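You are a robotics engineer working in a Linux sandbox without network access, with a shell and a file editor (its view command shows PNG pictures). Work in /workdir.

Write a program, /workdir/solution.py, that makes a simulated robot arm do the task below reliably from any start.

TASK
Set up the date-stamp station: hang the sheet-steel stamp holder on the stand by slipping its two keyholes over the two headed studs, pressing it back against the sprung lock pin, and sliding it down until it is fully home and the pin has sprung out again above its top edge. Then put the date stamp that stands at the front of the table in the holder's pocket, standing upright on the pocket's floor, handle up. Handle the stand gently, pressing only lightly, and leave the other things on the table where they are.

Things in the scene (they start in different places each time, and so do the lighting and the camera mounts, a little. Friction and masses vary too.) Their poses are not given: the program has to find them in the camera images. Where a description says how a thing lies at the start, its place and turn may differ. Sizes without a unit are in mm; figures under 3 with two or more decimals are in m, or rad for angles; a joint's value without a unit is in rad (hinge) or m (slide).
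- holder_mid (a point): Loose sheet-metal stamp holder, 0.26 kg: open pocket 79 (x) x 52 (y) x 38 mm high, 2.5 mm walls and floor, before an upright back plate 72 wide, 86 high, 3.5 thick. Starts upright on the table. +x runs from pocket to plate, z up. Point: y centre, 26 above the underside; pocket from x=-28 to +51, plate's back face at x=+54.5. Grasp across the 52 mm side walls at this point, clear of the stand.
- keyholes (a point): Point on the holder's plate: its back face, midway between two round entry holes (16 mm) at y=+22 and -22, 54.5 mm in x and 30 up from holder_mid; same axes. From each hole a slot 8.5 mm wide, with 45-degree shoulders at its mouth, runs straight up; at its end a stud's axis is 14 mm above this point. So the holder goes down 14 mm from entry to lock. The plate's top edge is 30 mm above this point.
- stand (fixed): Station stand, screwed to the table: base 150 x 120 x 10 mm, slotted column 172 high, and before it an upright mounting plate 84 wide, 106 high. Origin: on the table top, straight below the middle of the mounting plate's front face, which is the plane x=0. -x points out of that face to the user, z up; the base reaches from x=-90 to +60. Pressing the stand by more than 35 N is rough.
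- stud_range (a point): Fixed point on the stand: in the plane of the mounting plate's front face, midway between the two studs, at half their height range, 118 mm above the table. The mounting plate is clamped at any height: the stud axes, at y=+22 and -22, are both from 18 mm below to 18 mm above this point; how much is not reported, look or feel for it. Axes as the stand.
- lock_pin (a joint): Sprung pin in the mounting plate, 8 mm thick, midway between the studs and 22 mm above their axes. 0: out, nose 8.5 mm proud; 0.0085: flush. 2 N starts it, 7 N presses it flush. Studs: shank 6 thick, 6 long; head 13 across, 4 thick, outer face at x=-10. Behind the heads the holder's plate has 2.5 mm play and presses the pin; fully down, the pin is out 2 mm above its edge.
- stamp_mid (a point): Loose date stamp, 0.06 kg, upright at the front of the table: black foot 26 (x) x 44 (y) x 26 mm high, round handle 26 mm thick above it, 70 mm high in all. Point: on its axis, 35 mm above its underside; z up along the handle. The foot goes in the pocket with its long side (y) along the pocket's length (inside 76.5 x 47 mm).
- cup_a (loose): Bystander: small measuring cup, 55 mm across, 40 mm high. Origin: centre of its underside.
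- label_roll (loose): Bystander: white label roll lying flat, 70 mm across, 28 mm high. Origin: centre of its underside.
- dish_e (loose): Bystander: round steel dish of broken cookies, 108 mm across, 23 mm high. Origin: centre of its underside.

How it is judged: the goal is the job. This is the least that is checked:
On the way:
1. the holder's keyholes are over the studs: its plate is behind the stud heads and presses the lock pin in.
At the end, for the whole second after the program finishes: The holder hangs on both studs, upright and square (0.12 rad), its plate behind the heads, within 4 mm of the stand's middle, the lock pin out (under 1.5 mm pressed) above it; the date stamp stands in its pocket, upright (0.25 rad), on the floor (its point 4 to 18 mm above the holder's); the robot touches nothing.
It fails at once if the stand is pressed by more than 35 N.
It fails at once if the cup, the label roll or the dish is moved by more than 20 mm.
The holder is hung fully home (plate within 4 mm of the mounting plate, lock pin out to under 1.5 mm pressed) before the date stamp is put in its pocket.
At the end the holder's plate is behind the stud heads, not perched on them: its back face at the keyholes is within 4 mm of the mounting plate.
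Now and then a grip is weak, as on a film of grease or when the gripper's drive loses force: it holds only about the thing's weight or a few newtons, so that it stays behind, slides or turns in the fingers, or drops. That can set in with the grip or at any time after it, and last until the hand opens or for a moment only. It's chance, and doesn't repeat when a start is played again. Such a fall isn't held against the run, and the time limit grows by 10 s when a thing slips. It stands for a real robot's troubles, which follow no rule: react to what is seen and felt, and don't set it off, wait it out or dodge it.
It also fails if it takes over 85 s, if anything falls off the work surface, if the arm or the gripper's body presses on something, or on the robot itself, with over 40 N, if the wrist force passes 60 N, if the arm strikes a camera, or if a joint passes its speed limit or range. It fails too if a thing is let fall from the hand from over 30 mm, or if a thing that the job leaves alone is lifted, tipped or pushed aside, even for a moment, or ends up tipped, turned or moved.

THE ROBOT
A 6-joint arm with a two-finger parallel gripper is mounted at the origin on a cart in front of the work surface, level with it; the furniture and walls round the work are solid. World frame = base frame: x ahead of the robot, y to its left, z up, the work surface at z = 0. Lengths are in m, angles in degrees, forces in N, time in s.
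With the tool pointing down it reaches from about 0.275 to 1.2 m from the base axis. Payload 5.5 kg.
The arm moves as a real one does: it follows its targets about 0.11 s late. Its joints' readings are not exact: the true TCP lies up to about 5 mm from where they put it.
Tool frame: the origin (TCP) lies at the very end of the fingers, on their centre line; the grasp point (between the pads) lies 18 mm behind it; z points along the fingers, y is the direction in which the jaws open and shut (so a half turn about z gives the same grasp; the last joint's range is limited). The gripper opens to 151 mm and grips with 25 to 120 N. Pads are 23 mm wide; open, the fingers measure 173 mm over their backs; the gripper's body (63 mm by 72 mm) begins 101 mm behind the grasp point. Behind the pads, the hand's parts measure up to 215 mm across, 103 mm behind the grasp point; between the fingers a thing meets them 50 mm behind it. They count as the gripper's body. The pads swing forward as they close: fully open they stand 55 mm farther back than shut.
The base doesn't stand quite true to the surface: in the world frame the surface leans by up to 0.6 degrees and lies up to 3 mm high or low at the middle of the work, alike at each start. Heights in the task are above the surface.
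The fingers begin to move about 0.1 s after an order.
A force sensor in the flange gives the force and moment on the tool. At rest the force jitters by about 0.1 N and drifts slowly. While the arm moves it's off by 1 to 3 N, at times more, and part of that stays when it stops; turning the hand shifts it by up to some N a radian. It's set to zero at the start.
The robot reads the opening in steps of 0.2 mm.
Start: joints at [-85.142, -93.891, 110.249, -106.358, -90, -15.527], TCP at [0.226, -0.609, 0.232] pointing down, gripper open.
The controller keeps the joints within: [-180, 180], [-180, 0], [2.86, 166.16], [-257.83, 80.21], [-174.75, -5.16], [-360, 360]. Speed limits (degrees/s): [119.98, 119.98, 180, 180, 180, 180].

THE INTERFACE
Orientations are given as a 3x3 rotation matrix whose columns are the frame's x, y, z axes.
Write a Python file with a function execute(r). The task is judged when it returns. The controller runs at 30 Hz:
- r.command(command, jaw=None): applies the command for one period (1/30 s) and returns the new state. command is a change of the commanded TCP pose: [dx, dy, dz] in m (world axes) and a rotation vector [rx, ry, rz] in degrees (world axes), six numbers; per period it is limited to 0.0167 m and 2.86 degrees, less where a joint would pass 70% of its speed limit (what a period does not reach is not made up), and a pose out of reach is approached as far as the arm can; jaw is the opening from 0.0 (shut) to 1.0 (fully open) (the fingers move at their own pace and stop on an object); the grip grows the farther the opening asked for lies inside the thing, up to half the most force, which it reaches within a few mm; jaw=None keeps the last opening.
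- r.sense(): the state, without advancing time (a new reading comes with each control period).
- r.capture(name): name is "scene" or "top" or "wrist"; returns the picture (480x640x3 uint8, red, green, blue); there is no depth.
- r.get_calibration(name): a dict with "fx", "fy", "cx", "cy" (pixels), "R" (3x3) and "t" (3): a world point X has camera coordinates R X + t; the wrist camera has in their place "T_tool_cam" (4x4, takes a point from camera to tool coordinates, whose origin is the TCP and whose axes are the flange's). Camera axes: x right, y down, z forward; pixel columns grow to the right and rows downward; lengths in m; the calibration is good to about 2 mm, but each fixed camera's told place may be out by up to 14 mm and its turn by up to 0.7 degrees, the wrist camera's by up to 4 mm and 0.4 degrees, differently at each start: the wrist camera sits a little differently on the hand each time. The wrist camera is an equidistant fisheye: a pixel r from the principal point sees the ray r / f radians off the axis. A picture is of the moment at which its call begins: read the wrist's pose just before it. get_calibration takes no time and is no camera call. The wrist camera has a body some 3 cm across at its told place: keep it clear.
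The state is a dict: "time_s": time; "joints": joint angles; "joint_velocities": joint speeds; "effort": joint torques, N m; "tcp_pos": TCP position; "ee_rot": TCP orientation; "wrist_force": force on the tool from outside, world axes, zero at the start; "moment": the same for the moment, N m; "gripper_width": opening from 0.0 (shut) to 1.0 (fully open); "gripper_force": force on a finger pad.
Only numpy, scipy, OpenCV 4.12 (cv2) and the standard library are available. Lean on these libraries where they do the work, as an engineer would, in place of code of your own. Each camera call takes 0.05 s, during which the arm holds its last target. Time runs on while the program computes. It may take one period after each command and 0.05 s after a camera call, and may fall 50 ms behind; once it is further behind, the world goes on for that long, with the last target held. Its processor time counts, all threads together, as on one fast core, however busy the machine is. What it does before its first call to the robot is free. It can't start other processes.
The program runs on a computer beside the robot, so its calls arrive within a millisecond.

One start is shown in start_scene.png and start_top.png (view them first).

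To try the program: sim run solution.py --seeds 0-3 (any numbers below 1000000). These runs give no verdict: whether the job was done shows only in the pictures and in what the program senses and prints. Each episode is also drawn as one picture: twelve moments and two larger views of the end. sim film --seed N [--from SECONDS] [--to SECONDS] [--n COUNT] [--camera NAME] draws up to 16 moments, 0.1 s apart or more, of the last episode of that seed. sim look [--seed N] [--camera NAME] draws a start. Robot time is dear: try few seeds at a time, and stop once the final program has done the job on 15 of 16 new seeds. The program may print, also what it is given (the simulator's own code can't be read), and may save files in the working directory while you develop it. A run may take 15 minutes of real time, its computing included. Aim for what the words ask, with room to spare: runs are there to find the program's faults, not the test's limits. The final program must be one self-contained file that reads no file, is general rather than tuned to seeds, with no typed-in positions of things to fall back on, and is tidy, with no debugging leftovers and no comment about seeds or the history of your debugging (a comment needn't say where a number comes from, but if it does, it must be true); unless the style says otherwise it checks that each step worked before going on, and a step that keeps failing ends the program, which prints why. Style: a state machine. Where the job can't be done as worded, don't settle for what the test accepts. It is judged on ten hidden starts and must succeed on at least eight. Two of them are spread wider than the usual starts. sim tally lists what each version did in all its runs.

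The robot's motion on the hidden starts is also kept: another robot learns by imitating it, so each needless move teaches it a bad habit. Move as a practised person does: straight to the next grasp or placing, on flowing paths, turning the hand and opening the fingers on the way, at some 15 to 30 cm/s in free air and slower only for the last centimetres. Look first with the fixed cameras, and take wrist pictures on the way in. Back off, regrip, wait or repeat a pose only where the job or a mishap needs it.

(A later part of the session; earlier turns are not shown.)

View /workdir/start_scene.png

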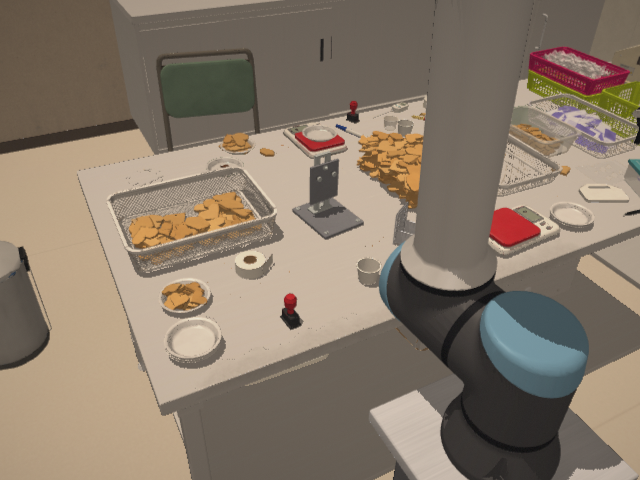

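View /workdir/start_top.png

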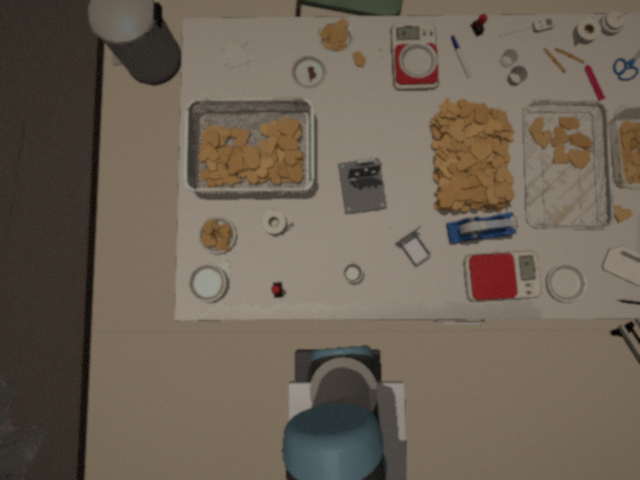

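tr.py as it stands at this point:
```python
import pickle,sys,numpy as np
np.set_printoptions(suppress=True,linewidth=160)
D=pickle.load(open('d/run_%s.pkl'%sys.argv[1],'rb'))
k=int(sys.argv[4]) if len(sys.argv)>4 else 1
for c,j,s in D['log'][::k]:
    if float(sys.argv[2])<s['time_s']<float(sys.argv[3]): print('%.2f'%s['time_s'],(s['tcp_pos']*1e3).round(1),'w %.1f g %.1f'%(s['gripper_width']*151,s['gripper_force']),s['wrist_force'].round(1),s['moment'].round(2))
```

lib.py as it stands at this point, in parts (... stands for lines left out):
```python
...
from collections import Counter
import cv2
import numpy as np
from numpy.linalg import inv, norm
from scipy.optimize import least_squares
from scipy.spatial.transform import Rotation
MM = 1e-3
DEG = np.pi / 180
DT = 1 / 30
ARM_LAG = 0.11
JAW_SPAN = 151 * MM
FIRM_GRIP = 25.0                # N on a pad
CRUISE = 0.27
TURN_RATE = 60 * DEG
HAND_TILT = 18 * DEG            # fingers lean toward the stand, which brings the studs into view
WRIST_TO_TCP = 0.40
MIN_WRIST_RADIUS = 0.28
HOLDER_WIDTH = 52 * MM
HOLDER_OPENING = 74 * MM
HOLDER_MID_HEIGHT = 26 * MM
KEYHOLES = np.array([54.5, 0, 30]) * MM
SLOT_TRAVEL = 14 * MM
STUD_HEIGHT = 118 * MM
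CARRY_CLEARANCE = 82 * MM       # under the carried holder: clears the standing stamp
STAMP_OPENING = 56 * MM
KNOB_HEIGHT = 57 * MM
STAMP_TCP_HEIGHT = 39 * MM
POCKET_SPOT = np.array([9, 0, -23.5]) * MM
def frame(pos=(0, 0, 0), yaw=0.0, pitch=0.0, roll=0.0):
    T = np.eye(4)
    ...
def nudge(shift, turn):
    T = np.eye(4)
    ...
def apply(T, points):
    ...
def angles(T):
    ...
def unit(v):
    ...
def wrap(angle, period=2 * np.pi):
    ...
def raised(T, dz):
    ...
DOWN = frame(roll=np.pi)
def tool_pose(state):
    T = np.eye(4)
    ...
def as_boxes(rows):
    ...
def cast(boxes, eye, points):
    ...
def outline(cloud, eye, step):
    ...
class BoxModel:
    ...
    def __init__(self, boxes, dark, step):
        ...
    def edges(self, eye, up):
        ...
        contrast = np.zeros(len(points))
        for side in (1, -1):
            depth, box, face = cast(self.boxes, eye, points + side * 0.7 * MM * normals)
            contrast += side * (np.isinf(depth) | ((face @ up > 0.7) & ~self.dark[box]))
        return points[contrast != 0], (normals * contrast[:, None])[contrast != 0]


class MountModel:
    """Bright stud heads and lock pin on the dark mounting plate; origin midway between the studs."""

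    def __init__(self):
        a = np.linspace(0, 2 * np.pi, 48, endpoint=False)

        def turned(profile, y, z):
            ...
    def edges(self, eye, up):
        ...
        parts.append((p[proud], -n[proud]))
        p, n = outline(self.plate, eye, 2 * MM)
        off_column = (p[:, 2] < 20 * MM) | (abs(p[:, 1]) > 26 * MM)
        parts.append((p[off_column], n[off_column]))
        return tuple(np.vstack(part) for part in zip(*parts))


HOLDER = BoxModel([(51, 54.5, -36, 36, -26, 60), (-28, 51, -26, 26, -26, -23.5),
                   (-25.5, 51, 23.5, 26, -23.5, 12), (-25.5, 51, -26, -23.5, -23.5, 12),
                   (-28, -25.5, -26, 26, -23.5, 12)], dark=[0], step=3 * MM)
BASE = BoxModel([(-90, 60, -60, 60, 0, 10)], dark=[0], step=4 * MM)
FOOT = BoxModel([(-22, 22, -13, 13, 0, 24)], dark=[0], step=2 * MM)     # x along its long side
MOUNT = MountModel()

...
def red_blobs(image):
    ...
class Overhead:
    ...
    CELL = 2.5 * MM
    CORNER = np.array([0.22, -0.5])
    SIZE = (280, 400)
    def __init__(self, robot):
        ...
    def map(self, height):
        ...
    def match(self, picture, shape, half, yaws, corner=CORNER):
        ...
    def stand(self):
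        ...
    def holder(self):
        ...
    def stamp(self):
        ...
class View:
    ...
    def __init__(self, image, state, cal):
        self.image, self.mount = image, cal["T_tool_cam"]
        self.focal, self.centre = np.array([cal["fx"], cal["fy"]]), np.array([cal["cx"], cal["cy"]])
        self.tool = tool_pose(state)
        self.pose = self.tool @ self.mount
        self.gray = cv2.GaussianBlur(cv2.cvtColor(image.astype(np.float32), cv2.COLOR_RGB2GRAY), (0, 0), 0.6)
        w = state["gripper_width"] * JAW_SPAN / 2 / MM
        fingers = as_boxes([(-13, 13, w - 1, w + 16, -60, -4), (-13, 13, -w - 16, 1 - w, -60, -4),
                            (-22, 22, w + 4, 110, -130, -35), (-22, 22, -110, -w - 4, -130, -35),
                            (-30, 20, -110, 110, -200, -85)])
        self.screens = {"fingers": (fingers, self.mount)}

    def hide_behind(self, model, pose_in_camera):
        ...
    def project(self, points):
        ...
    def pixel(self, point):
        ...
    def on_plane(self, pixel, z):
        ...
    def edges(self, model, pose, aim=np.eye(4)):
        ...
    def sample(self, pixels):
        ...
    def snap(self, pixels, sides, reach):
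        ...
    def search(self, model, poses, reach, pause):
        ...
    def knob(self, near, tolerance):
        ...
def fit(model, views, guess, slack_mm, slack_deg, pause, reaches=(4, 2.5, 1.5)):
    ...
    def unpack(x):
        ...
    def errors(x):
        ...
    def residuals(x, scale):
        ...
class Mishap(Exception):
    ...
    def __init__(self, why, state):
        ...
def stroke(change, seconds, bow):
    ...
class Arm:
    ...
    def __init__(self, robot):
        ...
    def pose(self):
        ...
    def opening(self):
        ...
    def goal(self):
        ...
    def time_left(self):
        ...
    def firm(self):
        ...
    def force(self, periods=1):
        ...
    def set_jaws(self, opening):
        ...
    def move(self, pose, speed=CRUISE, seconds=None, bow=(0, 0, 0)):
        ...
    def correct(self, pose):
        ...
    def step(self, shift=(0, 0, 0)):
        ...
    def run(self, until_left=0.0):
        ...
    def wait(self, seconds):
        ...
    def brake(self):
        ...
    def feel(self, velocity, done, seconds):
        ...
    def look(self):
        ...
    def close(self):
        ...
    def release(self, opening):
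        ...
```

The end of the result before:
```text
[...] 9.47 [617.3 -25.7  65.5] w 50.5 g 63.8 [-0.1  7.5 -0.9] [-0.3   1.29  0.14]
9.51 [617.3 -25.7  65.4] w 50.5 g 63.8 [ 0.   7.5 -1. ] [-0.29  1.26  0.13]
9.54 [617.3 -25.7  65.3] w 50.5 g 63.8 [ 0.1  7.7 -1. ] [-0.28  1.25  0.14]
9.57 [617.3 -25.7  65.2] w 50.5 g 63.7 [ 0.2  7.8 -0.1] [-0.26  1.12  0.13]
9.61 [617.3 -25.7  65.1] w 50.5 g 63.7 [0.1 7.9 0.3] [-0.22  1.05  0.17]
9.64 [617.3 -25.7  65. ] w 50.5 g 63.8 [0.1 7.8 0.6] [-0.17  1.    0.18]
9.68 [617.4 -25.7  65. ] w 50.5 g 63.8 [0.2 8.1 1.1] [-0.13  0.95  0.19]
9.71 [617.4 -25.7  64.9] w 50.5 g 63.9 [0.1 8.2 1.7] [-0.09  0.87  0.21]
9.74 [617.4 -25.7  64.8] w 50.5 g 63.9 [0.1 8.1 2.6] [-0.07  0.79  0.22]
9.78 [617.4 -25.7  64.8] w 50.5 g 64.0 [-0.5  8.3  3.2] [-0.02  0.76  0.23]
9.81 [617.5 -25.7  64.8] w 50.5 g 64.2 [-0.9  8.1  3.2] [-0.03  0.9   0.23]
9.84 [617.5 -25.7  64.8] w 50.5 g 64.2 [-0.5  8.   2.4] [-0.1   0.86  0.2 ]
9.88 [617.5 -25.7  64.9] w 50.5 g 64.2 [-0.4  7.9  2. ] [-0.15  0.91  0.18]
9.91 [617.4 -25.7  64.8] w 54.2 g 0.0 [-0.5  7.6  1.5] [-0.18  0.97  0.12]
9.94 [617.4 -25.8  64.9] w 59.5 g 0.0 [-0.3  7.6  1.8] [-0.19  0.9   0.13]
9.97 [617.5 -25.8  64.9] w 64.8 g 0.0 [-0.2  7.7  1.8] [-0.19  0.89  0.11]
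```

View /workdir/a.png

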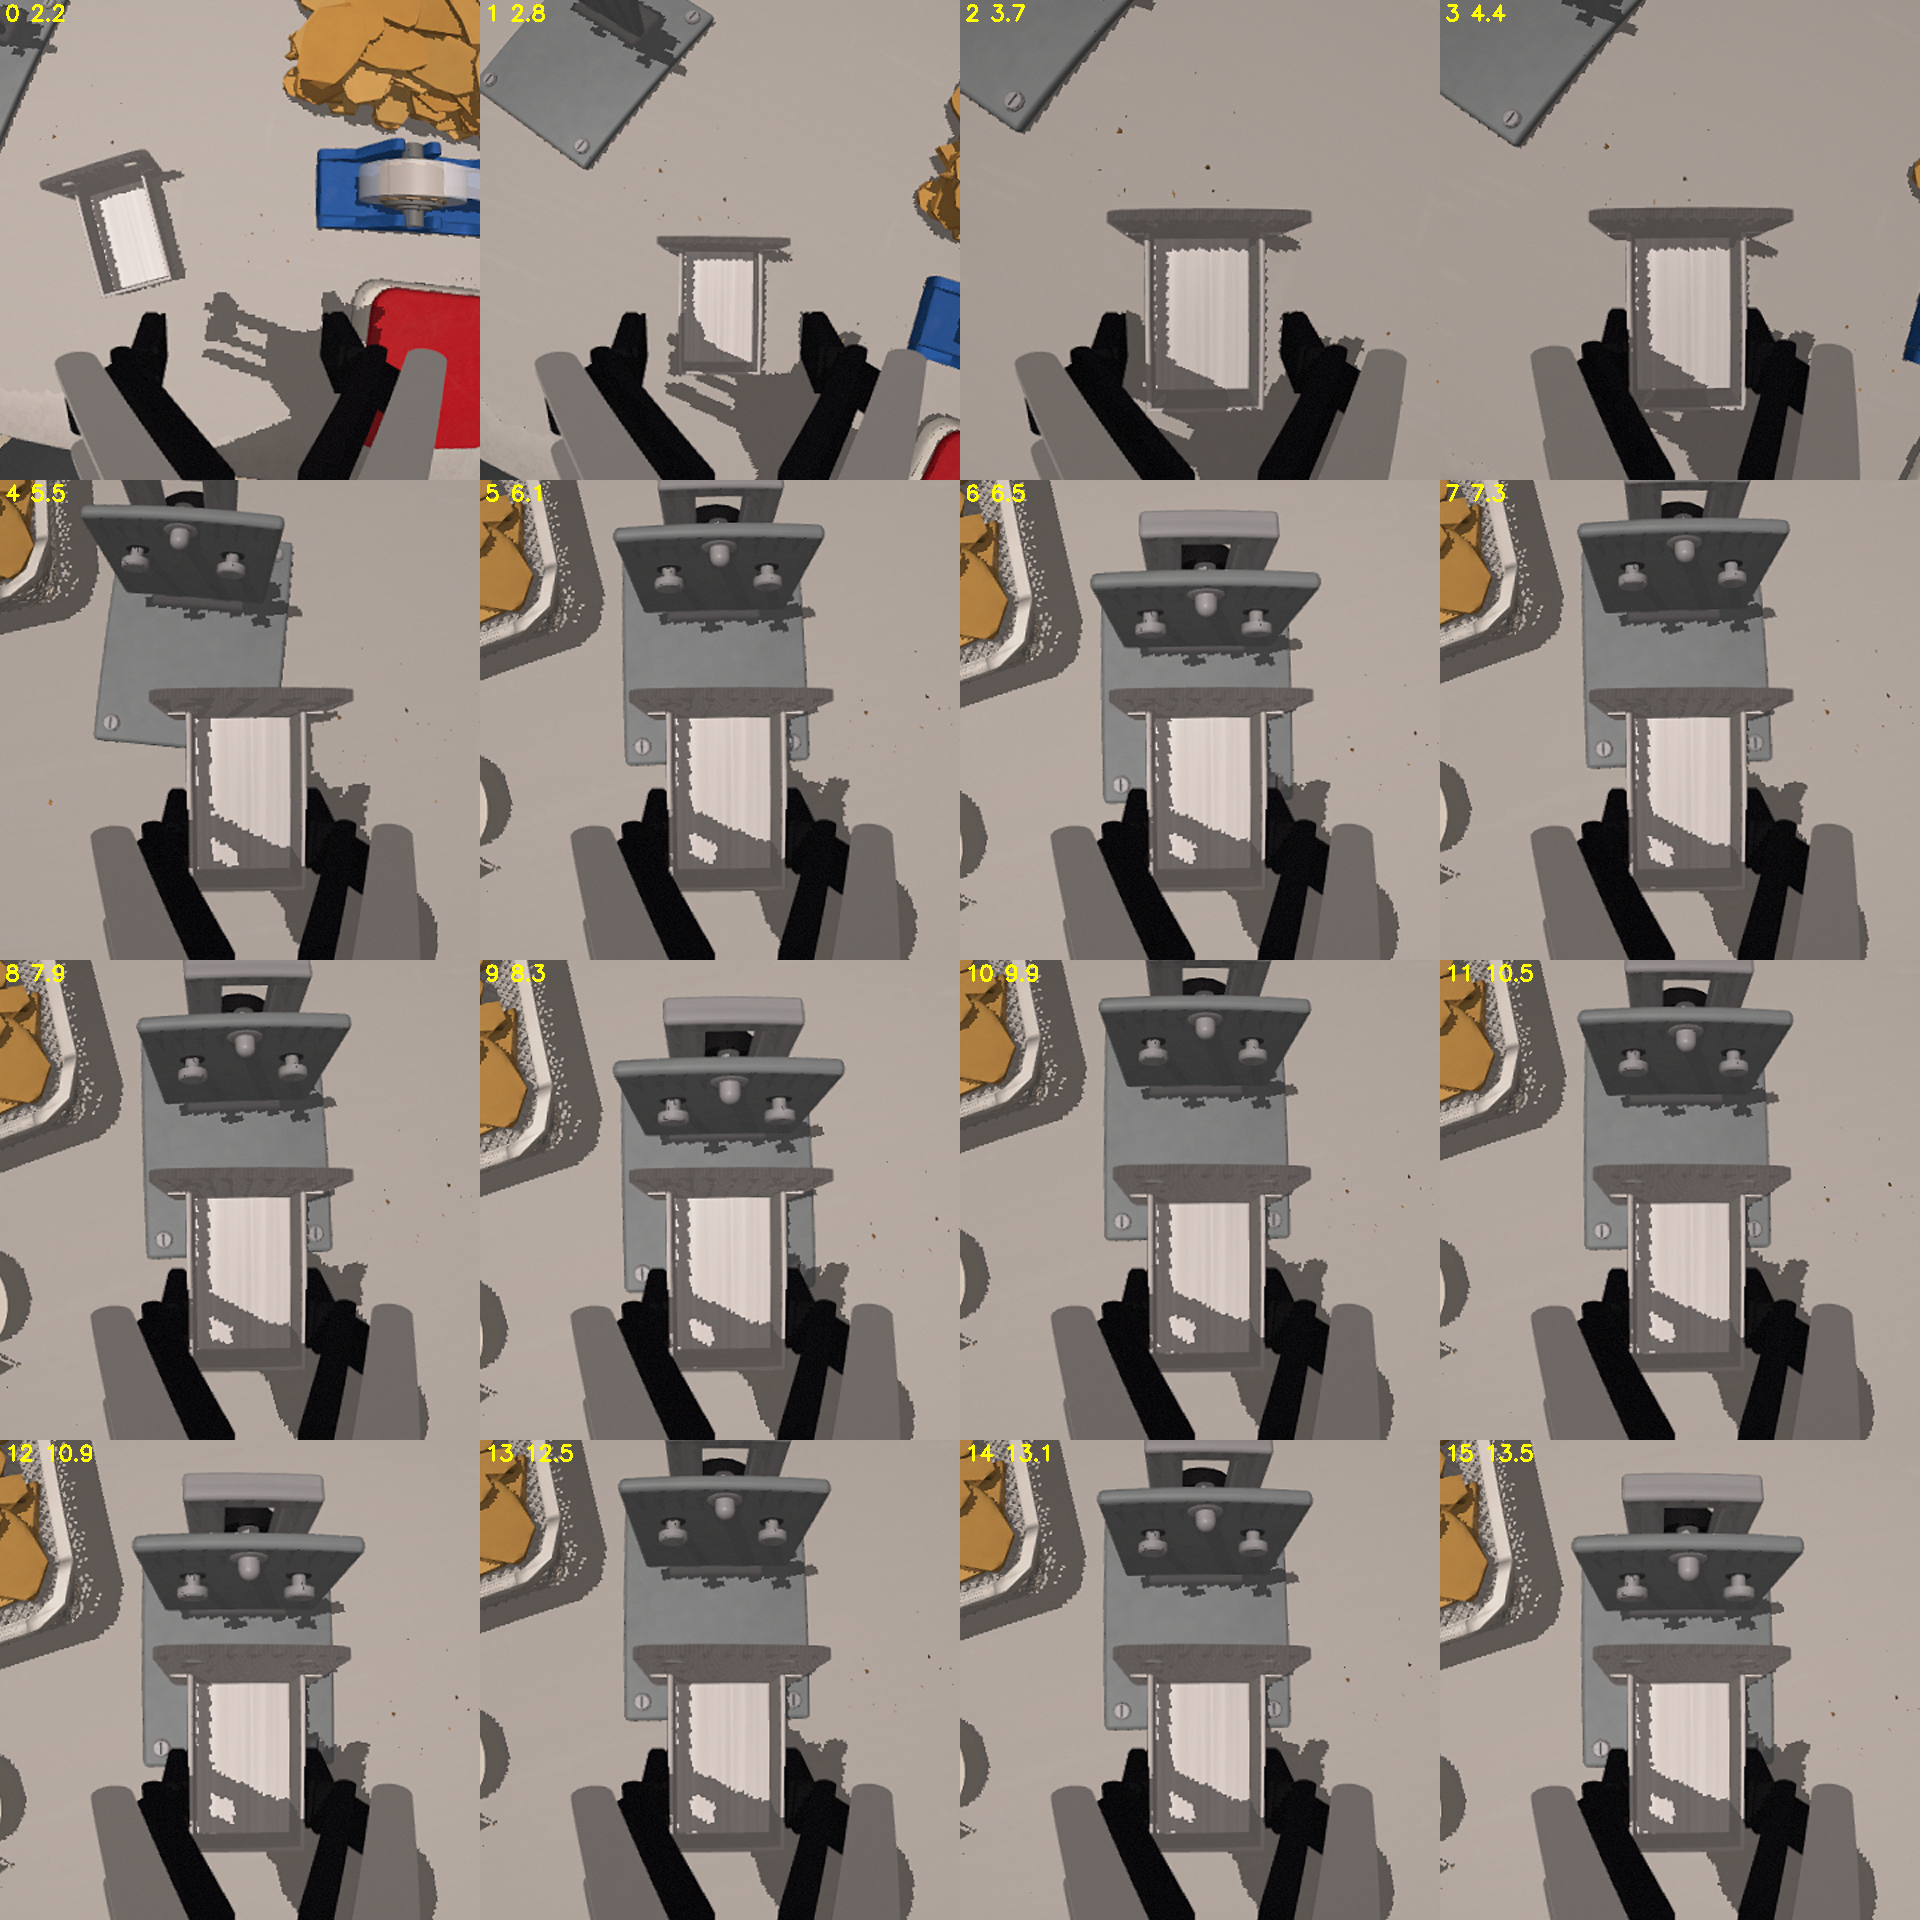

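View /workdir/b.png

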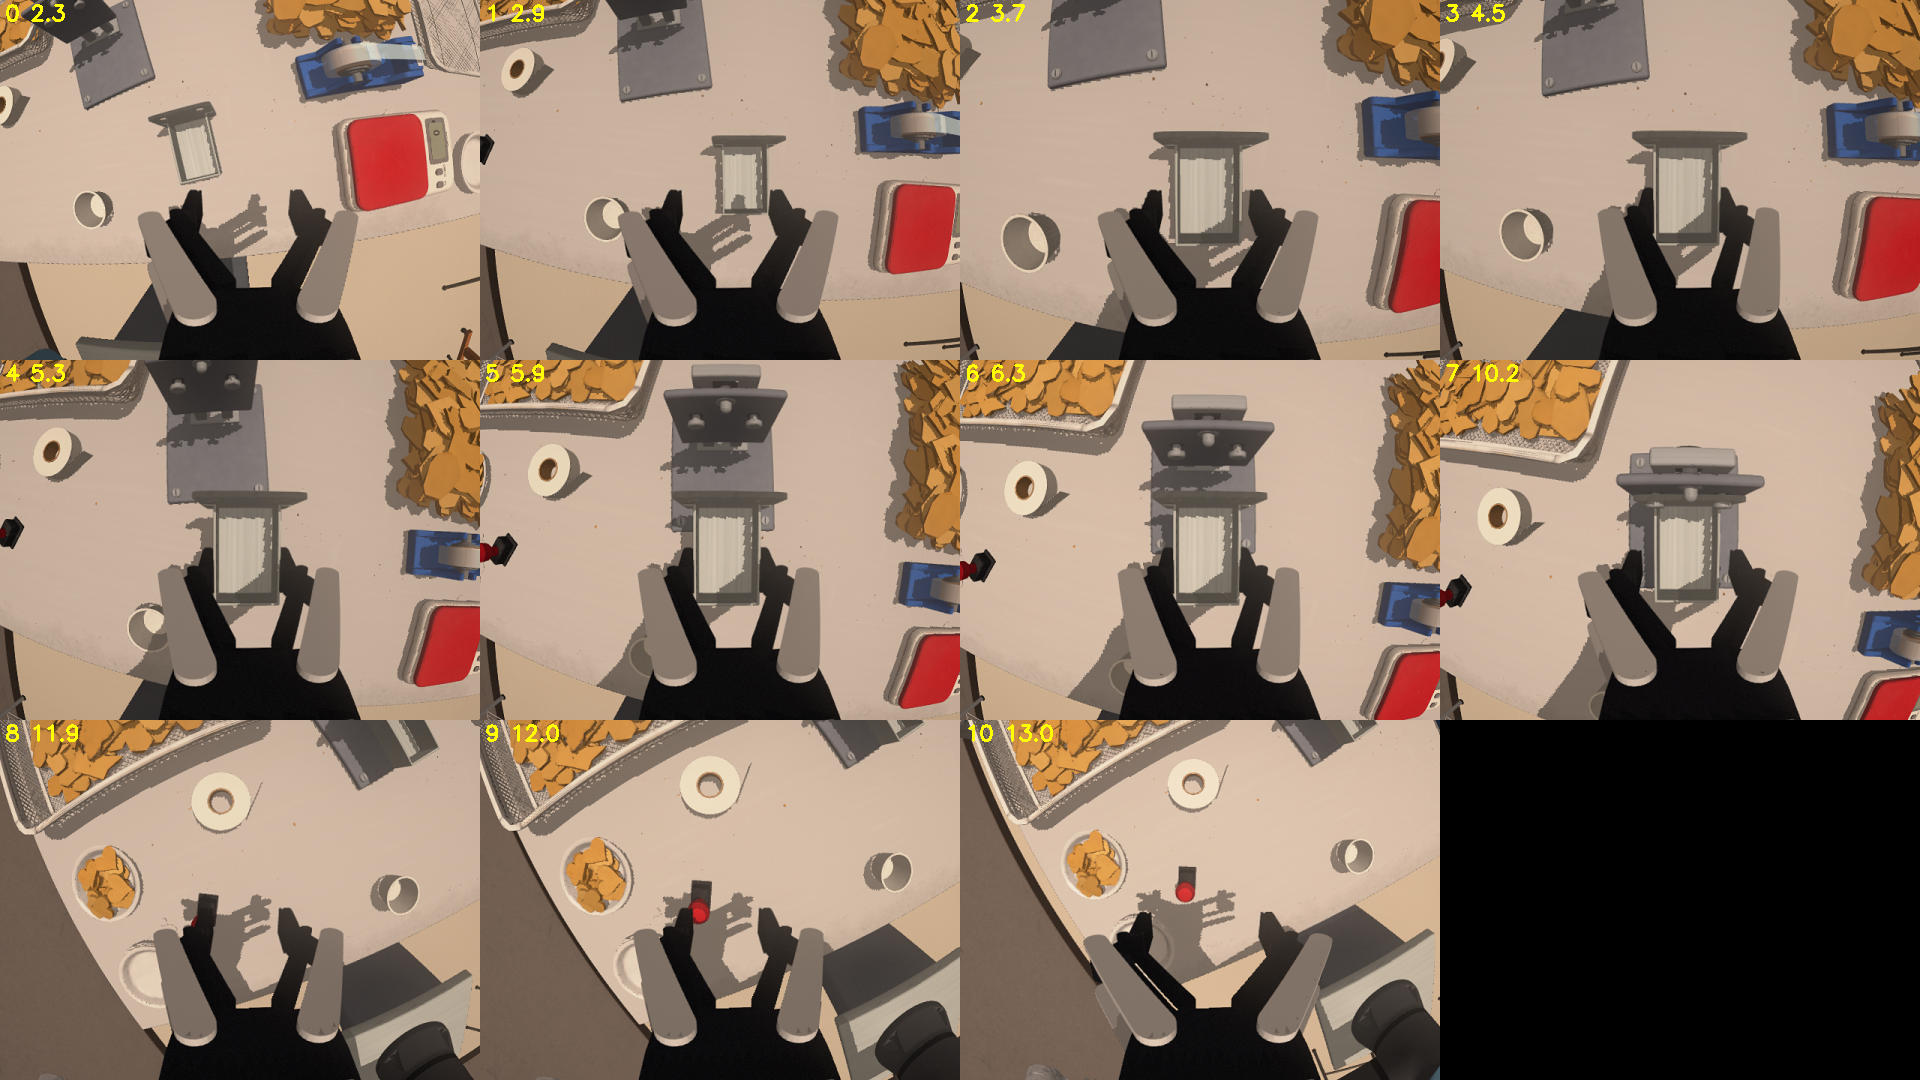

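```bash
cd /workdir; cat > off.py <<'E'
import pickle,time
from lib import *
np.set_printoptions(suppress=True,linewidth=170)
nop=lambda:None
def load(n):
    D=pickle.load(open('d/run_%s.pkl'%n,'rb'))
    V=[]
    ts=np.array([s['time_s'] for c,j,s in D['log']])
    for k,s,im in D['fr']:
        if k=='wrist':
            v=View(im,s,D['cal']['wrist']); v.t=s['time_s']; v.s=s
            i=np.argmin(abs(ts-v.t)); a,b=D['log'][i-1][2],D['log'][i][2]
            v.vel=(tool_pose(b)@v.mount-tool_pose(a)@v.mount)[:3,3]/(b['time_s']-a['time_s'])
            V.append(v)
    return D,V
def show(T): return np.r_[T[:3,3]*1e3,np.degrees(angles(T))].round(2)
def draw(v,model,T,fix=np.eye(4),k=4,size=(640,560),c=None):
    P,px,n=v.edges(model,T,fix)
    im=cv2.resize(v.image[...,::-1],None,fx=k,fy=k,interpolation=cv2.INTER_CUBIC)
    if len(P)==0: return np.zeros((size[1],size[0],3),np.uint8)
    for p,m in zip(px,n):
        q=(p+.5)*k-.5
        cv2.circle(im,tuple(np.rint(q*16).astype(int)),20,(0,255,0),-1,cv2.LINE_AA,4)
    if c is None: c=(px.min(0)+px.max(0))/2
    return cv2.getRectSubPix(im,size,tuple(np.array(c,float)*k))
RUNS={43017:(419.64, 183.11, 32.77, 2.11),84352:(493.4, -164.0, 31.5, 22.7),85169:(465.5, -141.2, 31.5, 6.7),89508:(466.8, -95.7, 32.2, -11.9),69819:(401.1, -172.3, 32.8, -6.1)}
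E
cat > t3.py <<'E'
from off import *
A=[]
for n,h in RUNS.items():
    D,V=load(n); T=frame(np.array(h[:3])*MM,h[3]*DEG)
    ts=np.array([s['time_s'] for c,j,s in D['log']]); dt=np.diff(ts); print(n,[(round(ts[i],2),round(dt[i],3)) for i in np.where((abs(dt-DT)>.002)&(abs(dt-DT-.05)>.002))[0]])
    for i in range(3):
        p,_,f=fit(HOLDER,[V[i]],T,(10,10,10),(1,1,5),nop); print(i,show(p),f.round(2),(V[i].vel*1e3).round())
    held=inv(V[2].pose)@T
    for i in range(3,7):
        p,_,f=fit(HOLDER,[V[i]],V[i].pose@held,(10,10,10),(1,1,5),nop); print(i,show(inv(V[i].pose@held)@p),f.round(2))
        if i==3: A.append(draw(V[i],HOLDER,p,k=5,size=(960,1000)))
cv2.imwrite('a.png',np.vstack([np.hstack(A[:2]),np.hstack(A[2:4])]))
E
OMP_NUM_THREADS=1 python3 t3.py
```

View /workdir/a.png

```text
43017 []
0 [419.67 182.37  31.09   2.31   0.28  -0.01] 0.89 [-41. 330. -53.]
1 [420.69 182.32  32.58   2.53   0.42  -0.19] 0.97 [ -4.  59. -87.]
2 [420.31 182.38  33.78   2.66   0.37  -0.15] 0.93 [  0.   0. -10.]
3 [ 0.84 -0.28 -0.25  0.2   0.47 -0.2 ] 0.95
4 [ 0.83 -0.33 -0.23  0.23  0.49 -0.26] 0.97
5 [ 0.84 -0.31 -0.31  0.21  0.5  -0.24] 0.96
6 [ 0.84 -0.29 -0.33  0.2   0.49 -0.22] 0.98
84352 []
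0 [ 491.35 -162.98   29.94   23.2     0.86    0.67] 0.68 [ 63. 278. -70.]
1 [ 492.37 -164.11   31.34   23.28    0.63   -0.6 ] 0.91 [  2.  13. -98.]
2 [ 492.51 -164.21   32.12   23.32    0.85    0.  ] 0.93 [  1.  -1. -13.]
3 [-0.58 -0.89  0.24  1.    0.94  0.07] 0.93
4 [-0.55 -0.89  0.16  0.98  0.95  0.04] 0.92
5 [-0.55 -0.9   0.48  0.97  0.93  0.01] 0.9
6 [-0.53 -0.91  0.41  0.96  0.92  0.05] 0.9
85169 []
0 [ 465.19 -141.01   30.12    6.58    0.61   -0.34] 0.98 [ 68. 272. -68.]
1 [ 465.08 -141.94   29.74    6.87    0.72   -0.67] 0.92 [ 15.  -3. -98.]
2 [ 464.91 -141.24   32.18    6.67    0.8    -0.4 ] 0.93 [  2.  -3. -13.]
3 [-0.39  1.2   0.33 -0.36  0.85 -0.47] 0.93
4 [-0.32  1.2   0.3  -0.35  0.82 -0.5 ] 0.91
5 [-0.37  1.18  0.3  -0.33  0.83 -0.5 ] 0.93
6 [-0.33  1.17  0.33 -0.35  0.81 -0.42] 0.9
89508 []
0 [467.76 -96.17  30.15 -12.02   0.23  -0.29] 0.88 [ 68. 287. -66.]
1 [467.49 -96.48  32.92 -12.05   0.46  -1.03] 0.86 [ -7.  23. -97.]
2 [467.36 -96.18  31.66 -11.92   0.29  -0.99] 0.91 [ -1.   1. -12.]
3 [ 0.86 -0.97 -1.68  0.11  0.45 -0.58] 0.89
4 [ 0.86 -0.96 -1.66  0.14  0.45 -0.57] 0.88
5 [ 0.84 -0.96 -1.71  0.08  0.46 -0.6 ] 0.89
6 [ 0.87 -0.97 -1.83  0.06  0.44 -0.61] 0.89
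69819 []
0 [ 399.51 -173.06   33.67   -6.35    0.55   -0.69] 0.93 [ 67. 281. -75.]
1 [ 399.74 -172.91   33.7    -6.18    0.47   -0.28] 0.9 [  2.  26. -94.]
2 [ 400.11 -172.81   33.39   -6.19    0.56   -0.39] 0.91 [ -0.   1. -12.]
3 [-0.79 -0.    0.03 -0.14  0.7  -0.37] 0.9
4 [-0.78  0.02  0.17 -0.15  0.68 -0.45] 0.88
5 [-0.76 -0.01 -0.   -0.21  0.67 -0.48] 0.88
6 [-0.76 -0.02  0.1  -0.16  0.67 -0.49] 0.91
```

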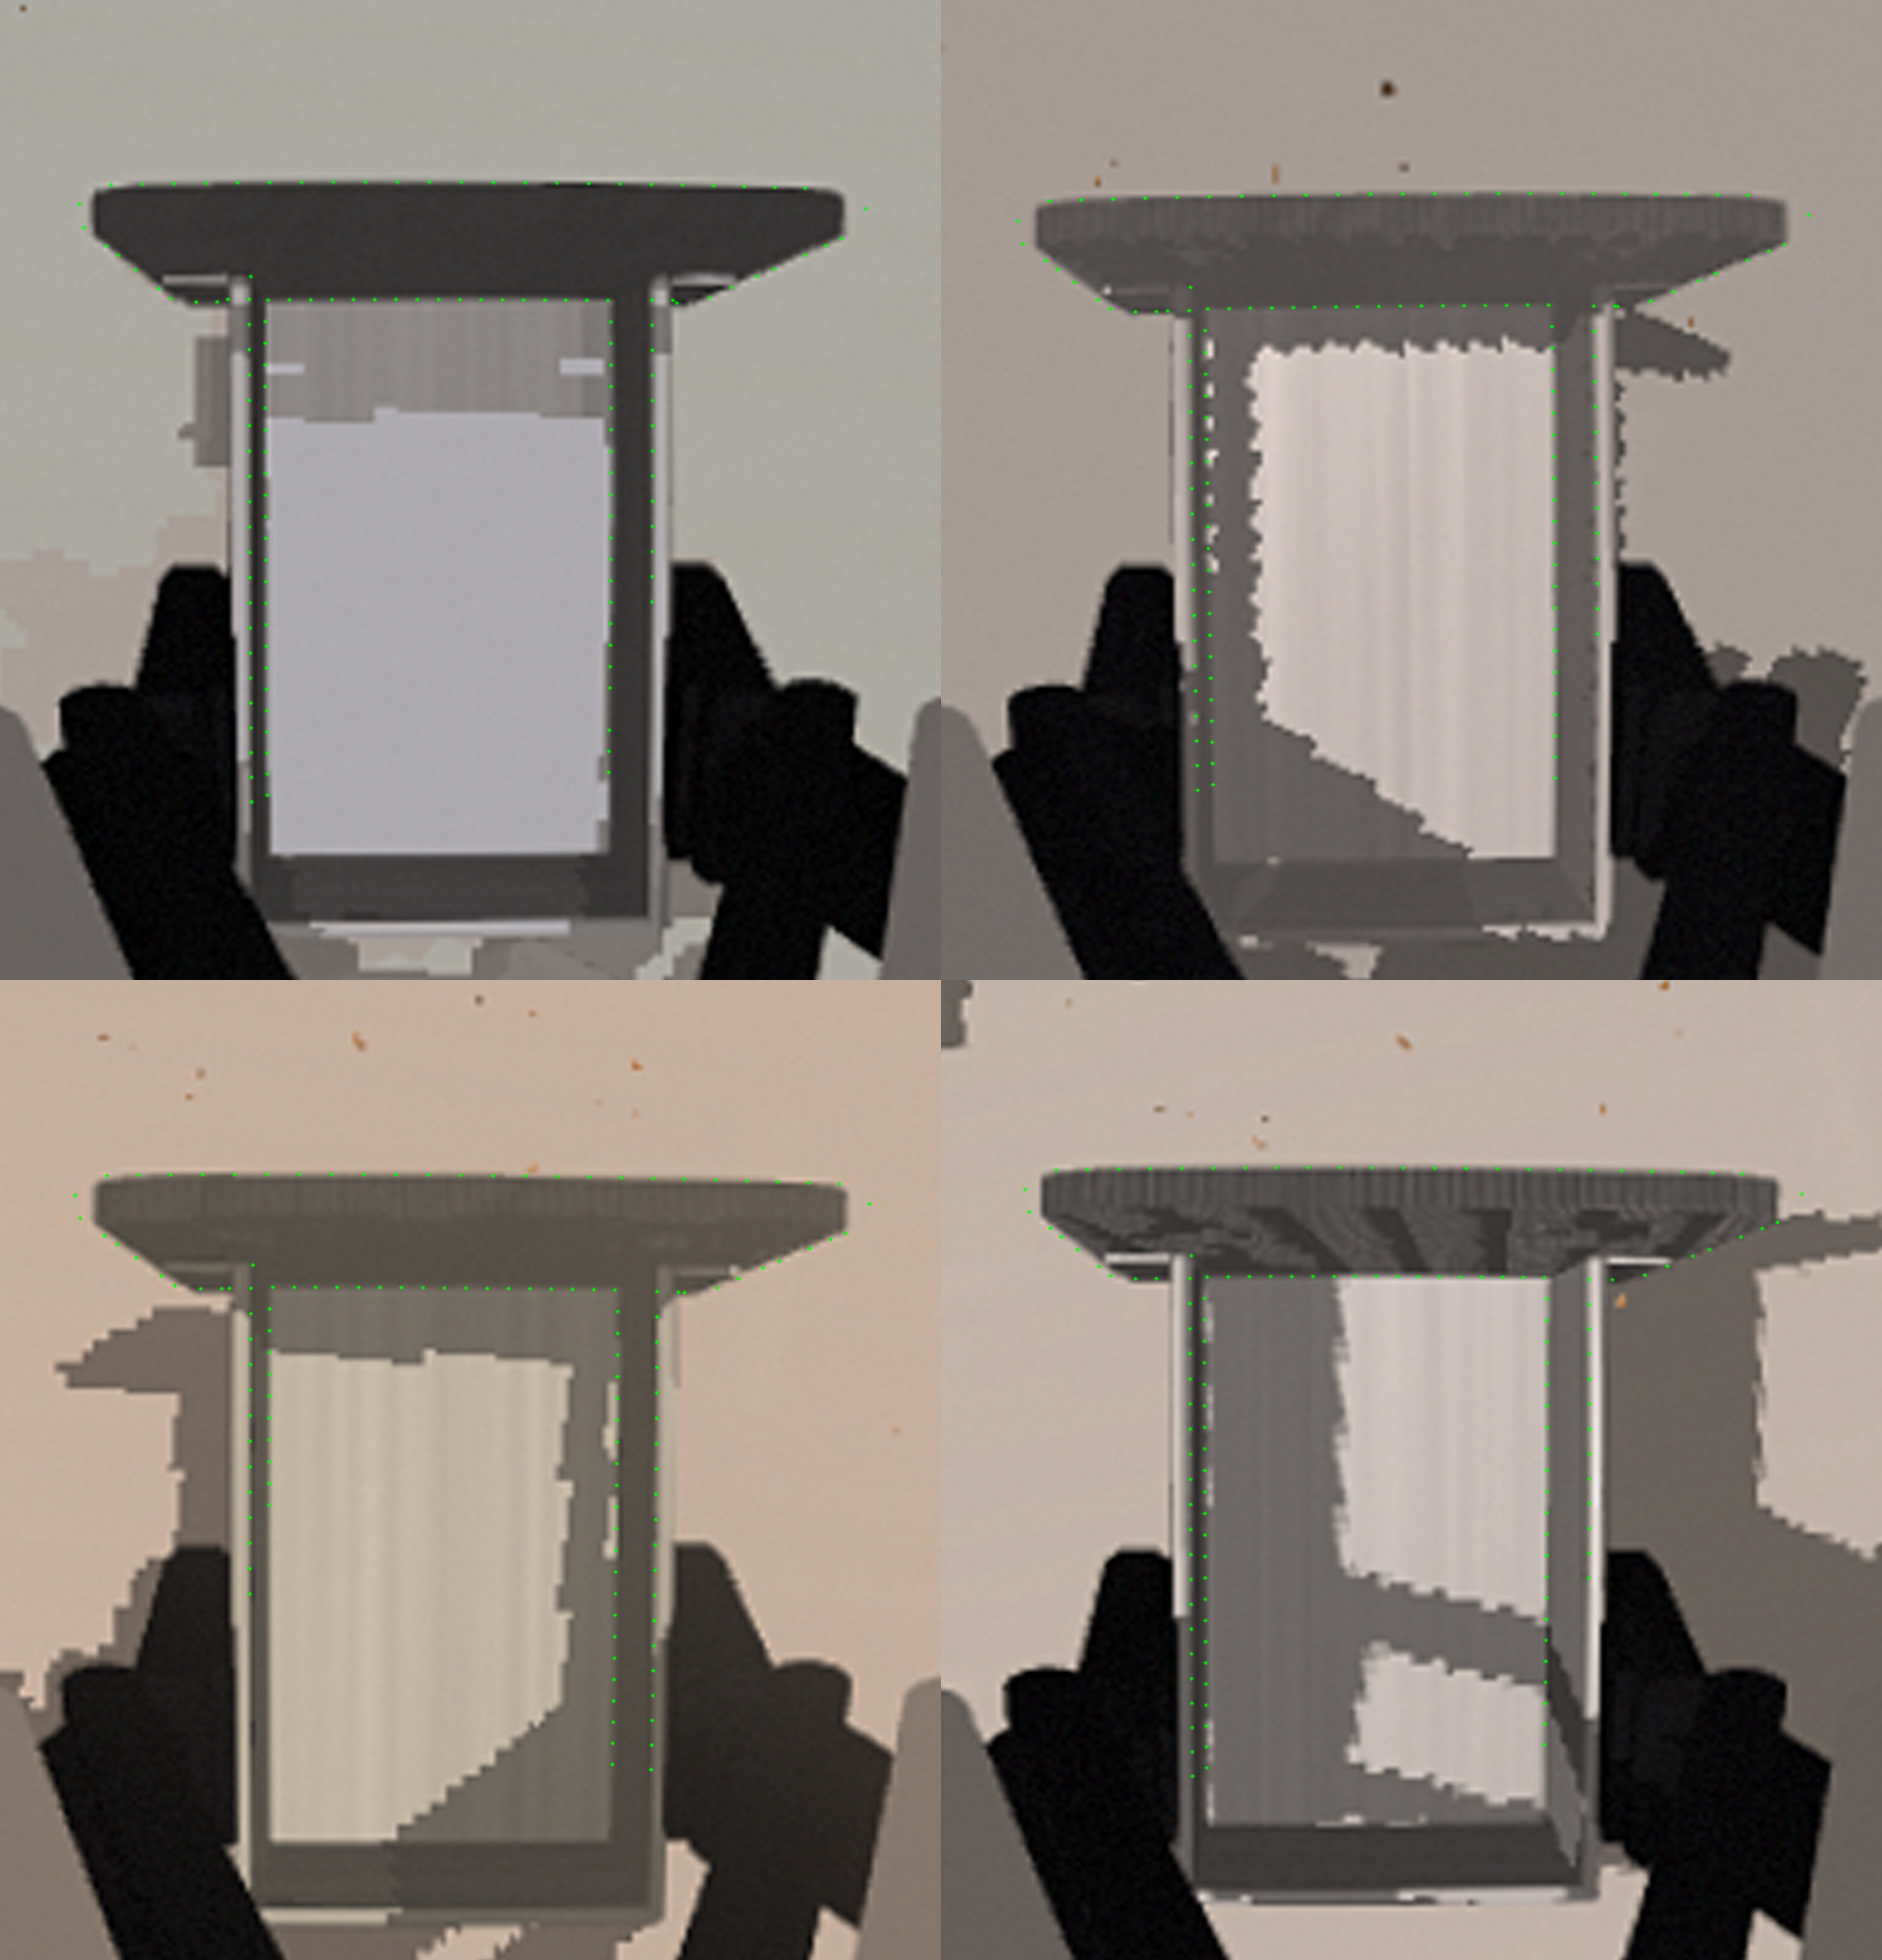

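```bash
cd /workdir; python3 - <<'E'
s=open('lib.py').read()
s=s.replace("""(-30, 20, -110, 110, -200, -85)])""","""(-30, 12, -110, 110, -200, -95)])""")
s=s.replace('''class MountModel:''','''class HolderModel(BoxModel):
    """The holder. Its plate's rounded top corners are sampled densely: they tell its distance best."""

    def __init__(self, radius=6.0):
        super().__init__([(51, 54.5, -36, 36, -26, 60), (-28, 51, -26, 26, -26, -23.5),
                          (-25.5, 51, 23.5, 26, -23.5, 12), (-25.5, 51, -26, -23.5, -23.5, 12),
                          (-28, -25.5, -26, 26, -23.5, 12)], dark=[0], step=3 * MM)
        rim = [(36, -26)] + [(36 - radius + radius * np.cos(a), 60 - radius + radius * np.sin(a))
                             for a in np.linspace(0, np.pi / 2, 10)]
        self.plate = np.array([(x, side * y, z) for x in (51, 54.5) for side in (-1, 1) for y, z in rim]) * MM

    def edges(self, eye, up):
        def at_corner(p):
            return (abs(p[:, 1]) > 29 * MM) & (p[:, 2] > 50 * MM)

        points, normals = super().edges(eye, up)
        rim, outward = outline(self.plate, eye, 0.3 * MM)
        return (np.vstack([points[~at_corner(points)], rim[at_corner(rim)]]),
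                np.vstack([normals[~at_corner(points)], outward[at_corner(rim)]]))


class MountModel:''')
a=s.index("HOLDER = BoxModel");b=s.index("BASE = ")
s=s[:a]+"HOLDER = HolderModel()\n"+s[b:]
open('lib.py','w').write(s)
E
cat > t3.py <<'E'
from off import *
DD={n:load(n) for n in RUNS}
for rad in (4,5,6,7):
  H=HolderModel(rad);A=[]
  print('rad',rad)
  for n,h in RUNS.items():
    D,V=DD[n]; T=frame(np.array(h[:3])*MM,h[3]*DEG)
    o=[fit(H,[V[i]],T,(10,10,10),(1,1,5),nop) for i in range(3)]
    held=inv(V[2].pose)@T
    o2=[fit(H,[V[i]],V[i].pose@held,(10,10,10),(1,1,5),nop) for i in (3,4,6)]
    print(n,[show(p)[2].item() for p,_,f in o],[show(inv(V[i].pose@held)@p)[2].item() for i,(p,_,f) in zip((3,4,6),o2)],np.round([f for p,_,f in o+o2],2))
    A.append(draw(V[3],H,o2[0][0],k=5,size=(960,1000)))
  if rad==5:cv2.imwrite('a.png',np.vstack([np.hstack(A[:2]),np.hstack(A[2:4])]))
E
OMP_NUM_THREADS=1 python3 t3.py
```

View /workdir/a.png

```text
rad 4
43017 [27.96, 31.82, 32.22] [-0.85, -0.89, -1.19] [0.96 0.92 0.86 0.89 0.87 0.92]
84352 [28.1, 29.93, 29.97] [-1.37, -1.21, -1.11] [0.72 0.88 0.79 0.84 0.79 0.81]
85169 [29.5, 28.02, 30.25] [-2.05, -1.89, -2.0] [0.95 0.92 0.81 0.83 0.82 0.82]
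89508 [27.65, 28.21, 28.95] [-3.37, -3.17, -3.21] [0.88 0.8  0.81 0.83 0.85 0.83]
69819 [30.62, 31.57, 32.18] [-0.92, -0.75, -0.67] [0.93 0.9  0.81 0.82 0.8  0.85]
rad 5
43017 [28.98, 31.77, 32.24] [-1.13, -1.15, -0.79] [0.96 0.93 0.88 0.9  0.87 0.94]
84352 [28.3, 29.69, 30.04] [-1.49, -1.36, -1.28] [0.74 0.87 0.82 0.86 0.84 0.83]
85169 [29.4, 28.28, 30.18] [-2.22, -2.01, -1.91] [0.98 0.93 0.84 0.85 0.84 0.83]
89508 [28.14, 28.21, 28.77] [-3.29, -3.16, -3.35] [0.91 0.84 0.82 0.84 0.83 0.84]
69819 [31.08, 31.56, 32.31] [-1.06, -1.01, -0.53] [0.95 0.91 0.89 0.83 0.87 0.86]
rad 6
43017 [30.21, 31.77, 32.03] [-1.52, -1.53, -0.59] [0.98 0.95 0.93 0.98 0.98 0.93]
84352 [28.8, 29.47, 29.85] [-1.51, -1.44, -1.37] [0.73 0.88 0.85 0.88 0.86 0.86]
85169 [29.35, 28.83, 30.1] [-2.34, -2.14, -1.54] [1.   0.95 0.88 0.87 0.85 0.85]
89508 [28.44, 28.36, 28.66] [-3.41, -3.37, -3.49] [0.92 0.83 0.84 0.84 0.84 0.88]
69819 [31.82, 31.58, 32.2] [-1.37, -1.14, -1.28] [0.95 0.93 0.9  0.83 0.88 0.88]
rad 7
43017 [30.24, 31.68, 31.81] [-1.27, -1.31, -1.31] [0.97 0.98 0.96 0.98 0.98 0.98]
84352 [29.37, 29.74, 29.86] [-1.7, -1.63, -1.59] [0.74 0.88 0.91 0.93 0.92 0.92]
85169 [29.55, 29.37, 30.01] [-2.2, -2.02, -0.96] [1.   0.95 0.93 0.92 0.95 0.89]
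89508 [28.55, 28.72, 28.76] [-3.48, -3.55, -3.37] [0.93 0.84 0.88 0.85 0.85 0.93]
69819 [32.55, 31.83, 31.76] [-1.2, -1.18, -1.31] [0.95 0.96 0.94 0.93 0.93 0.94]
```

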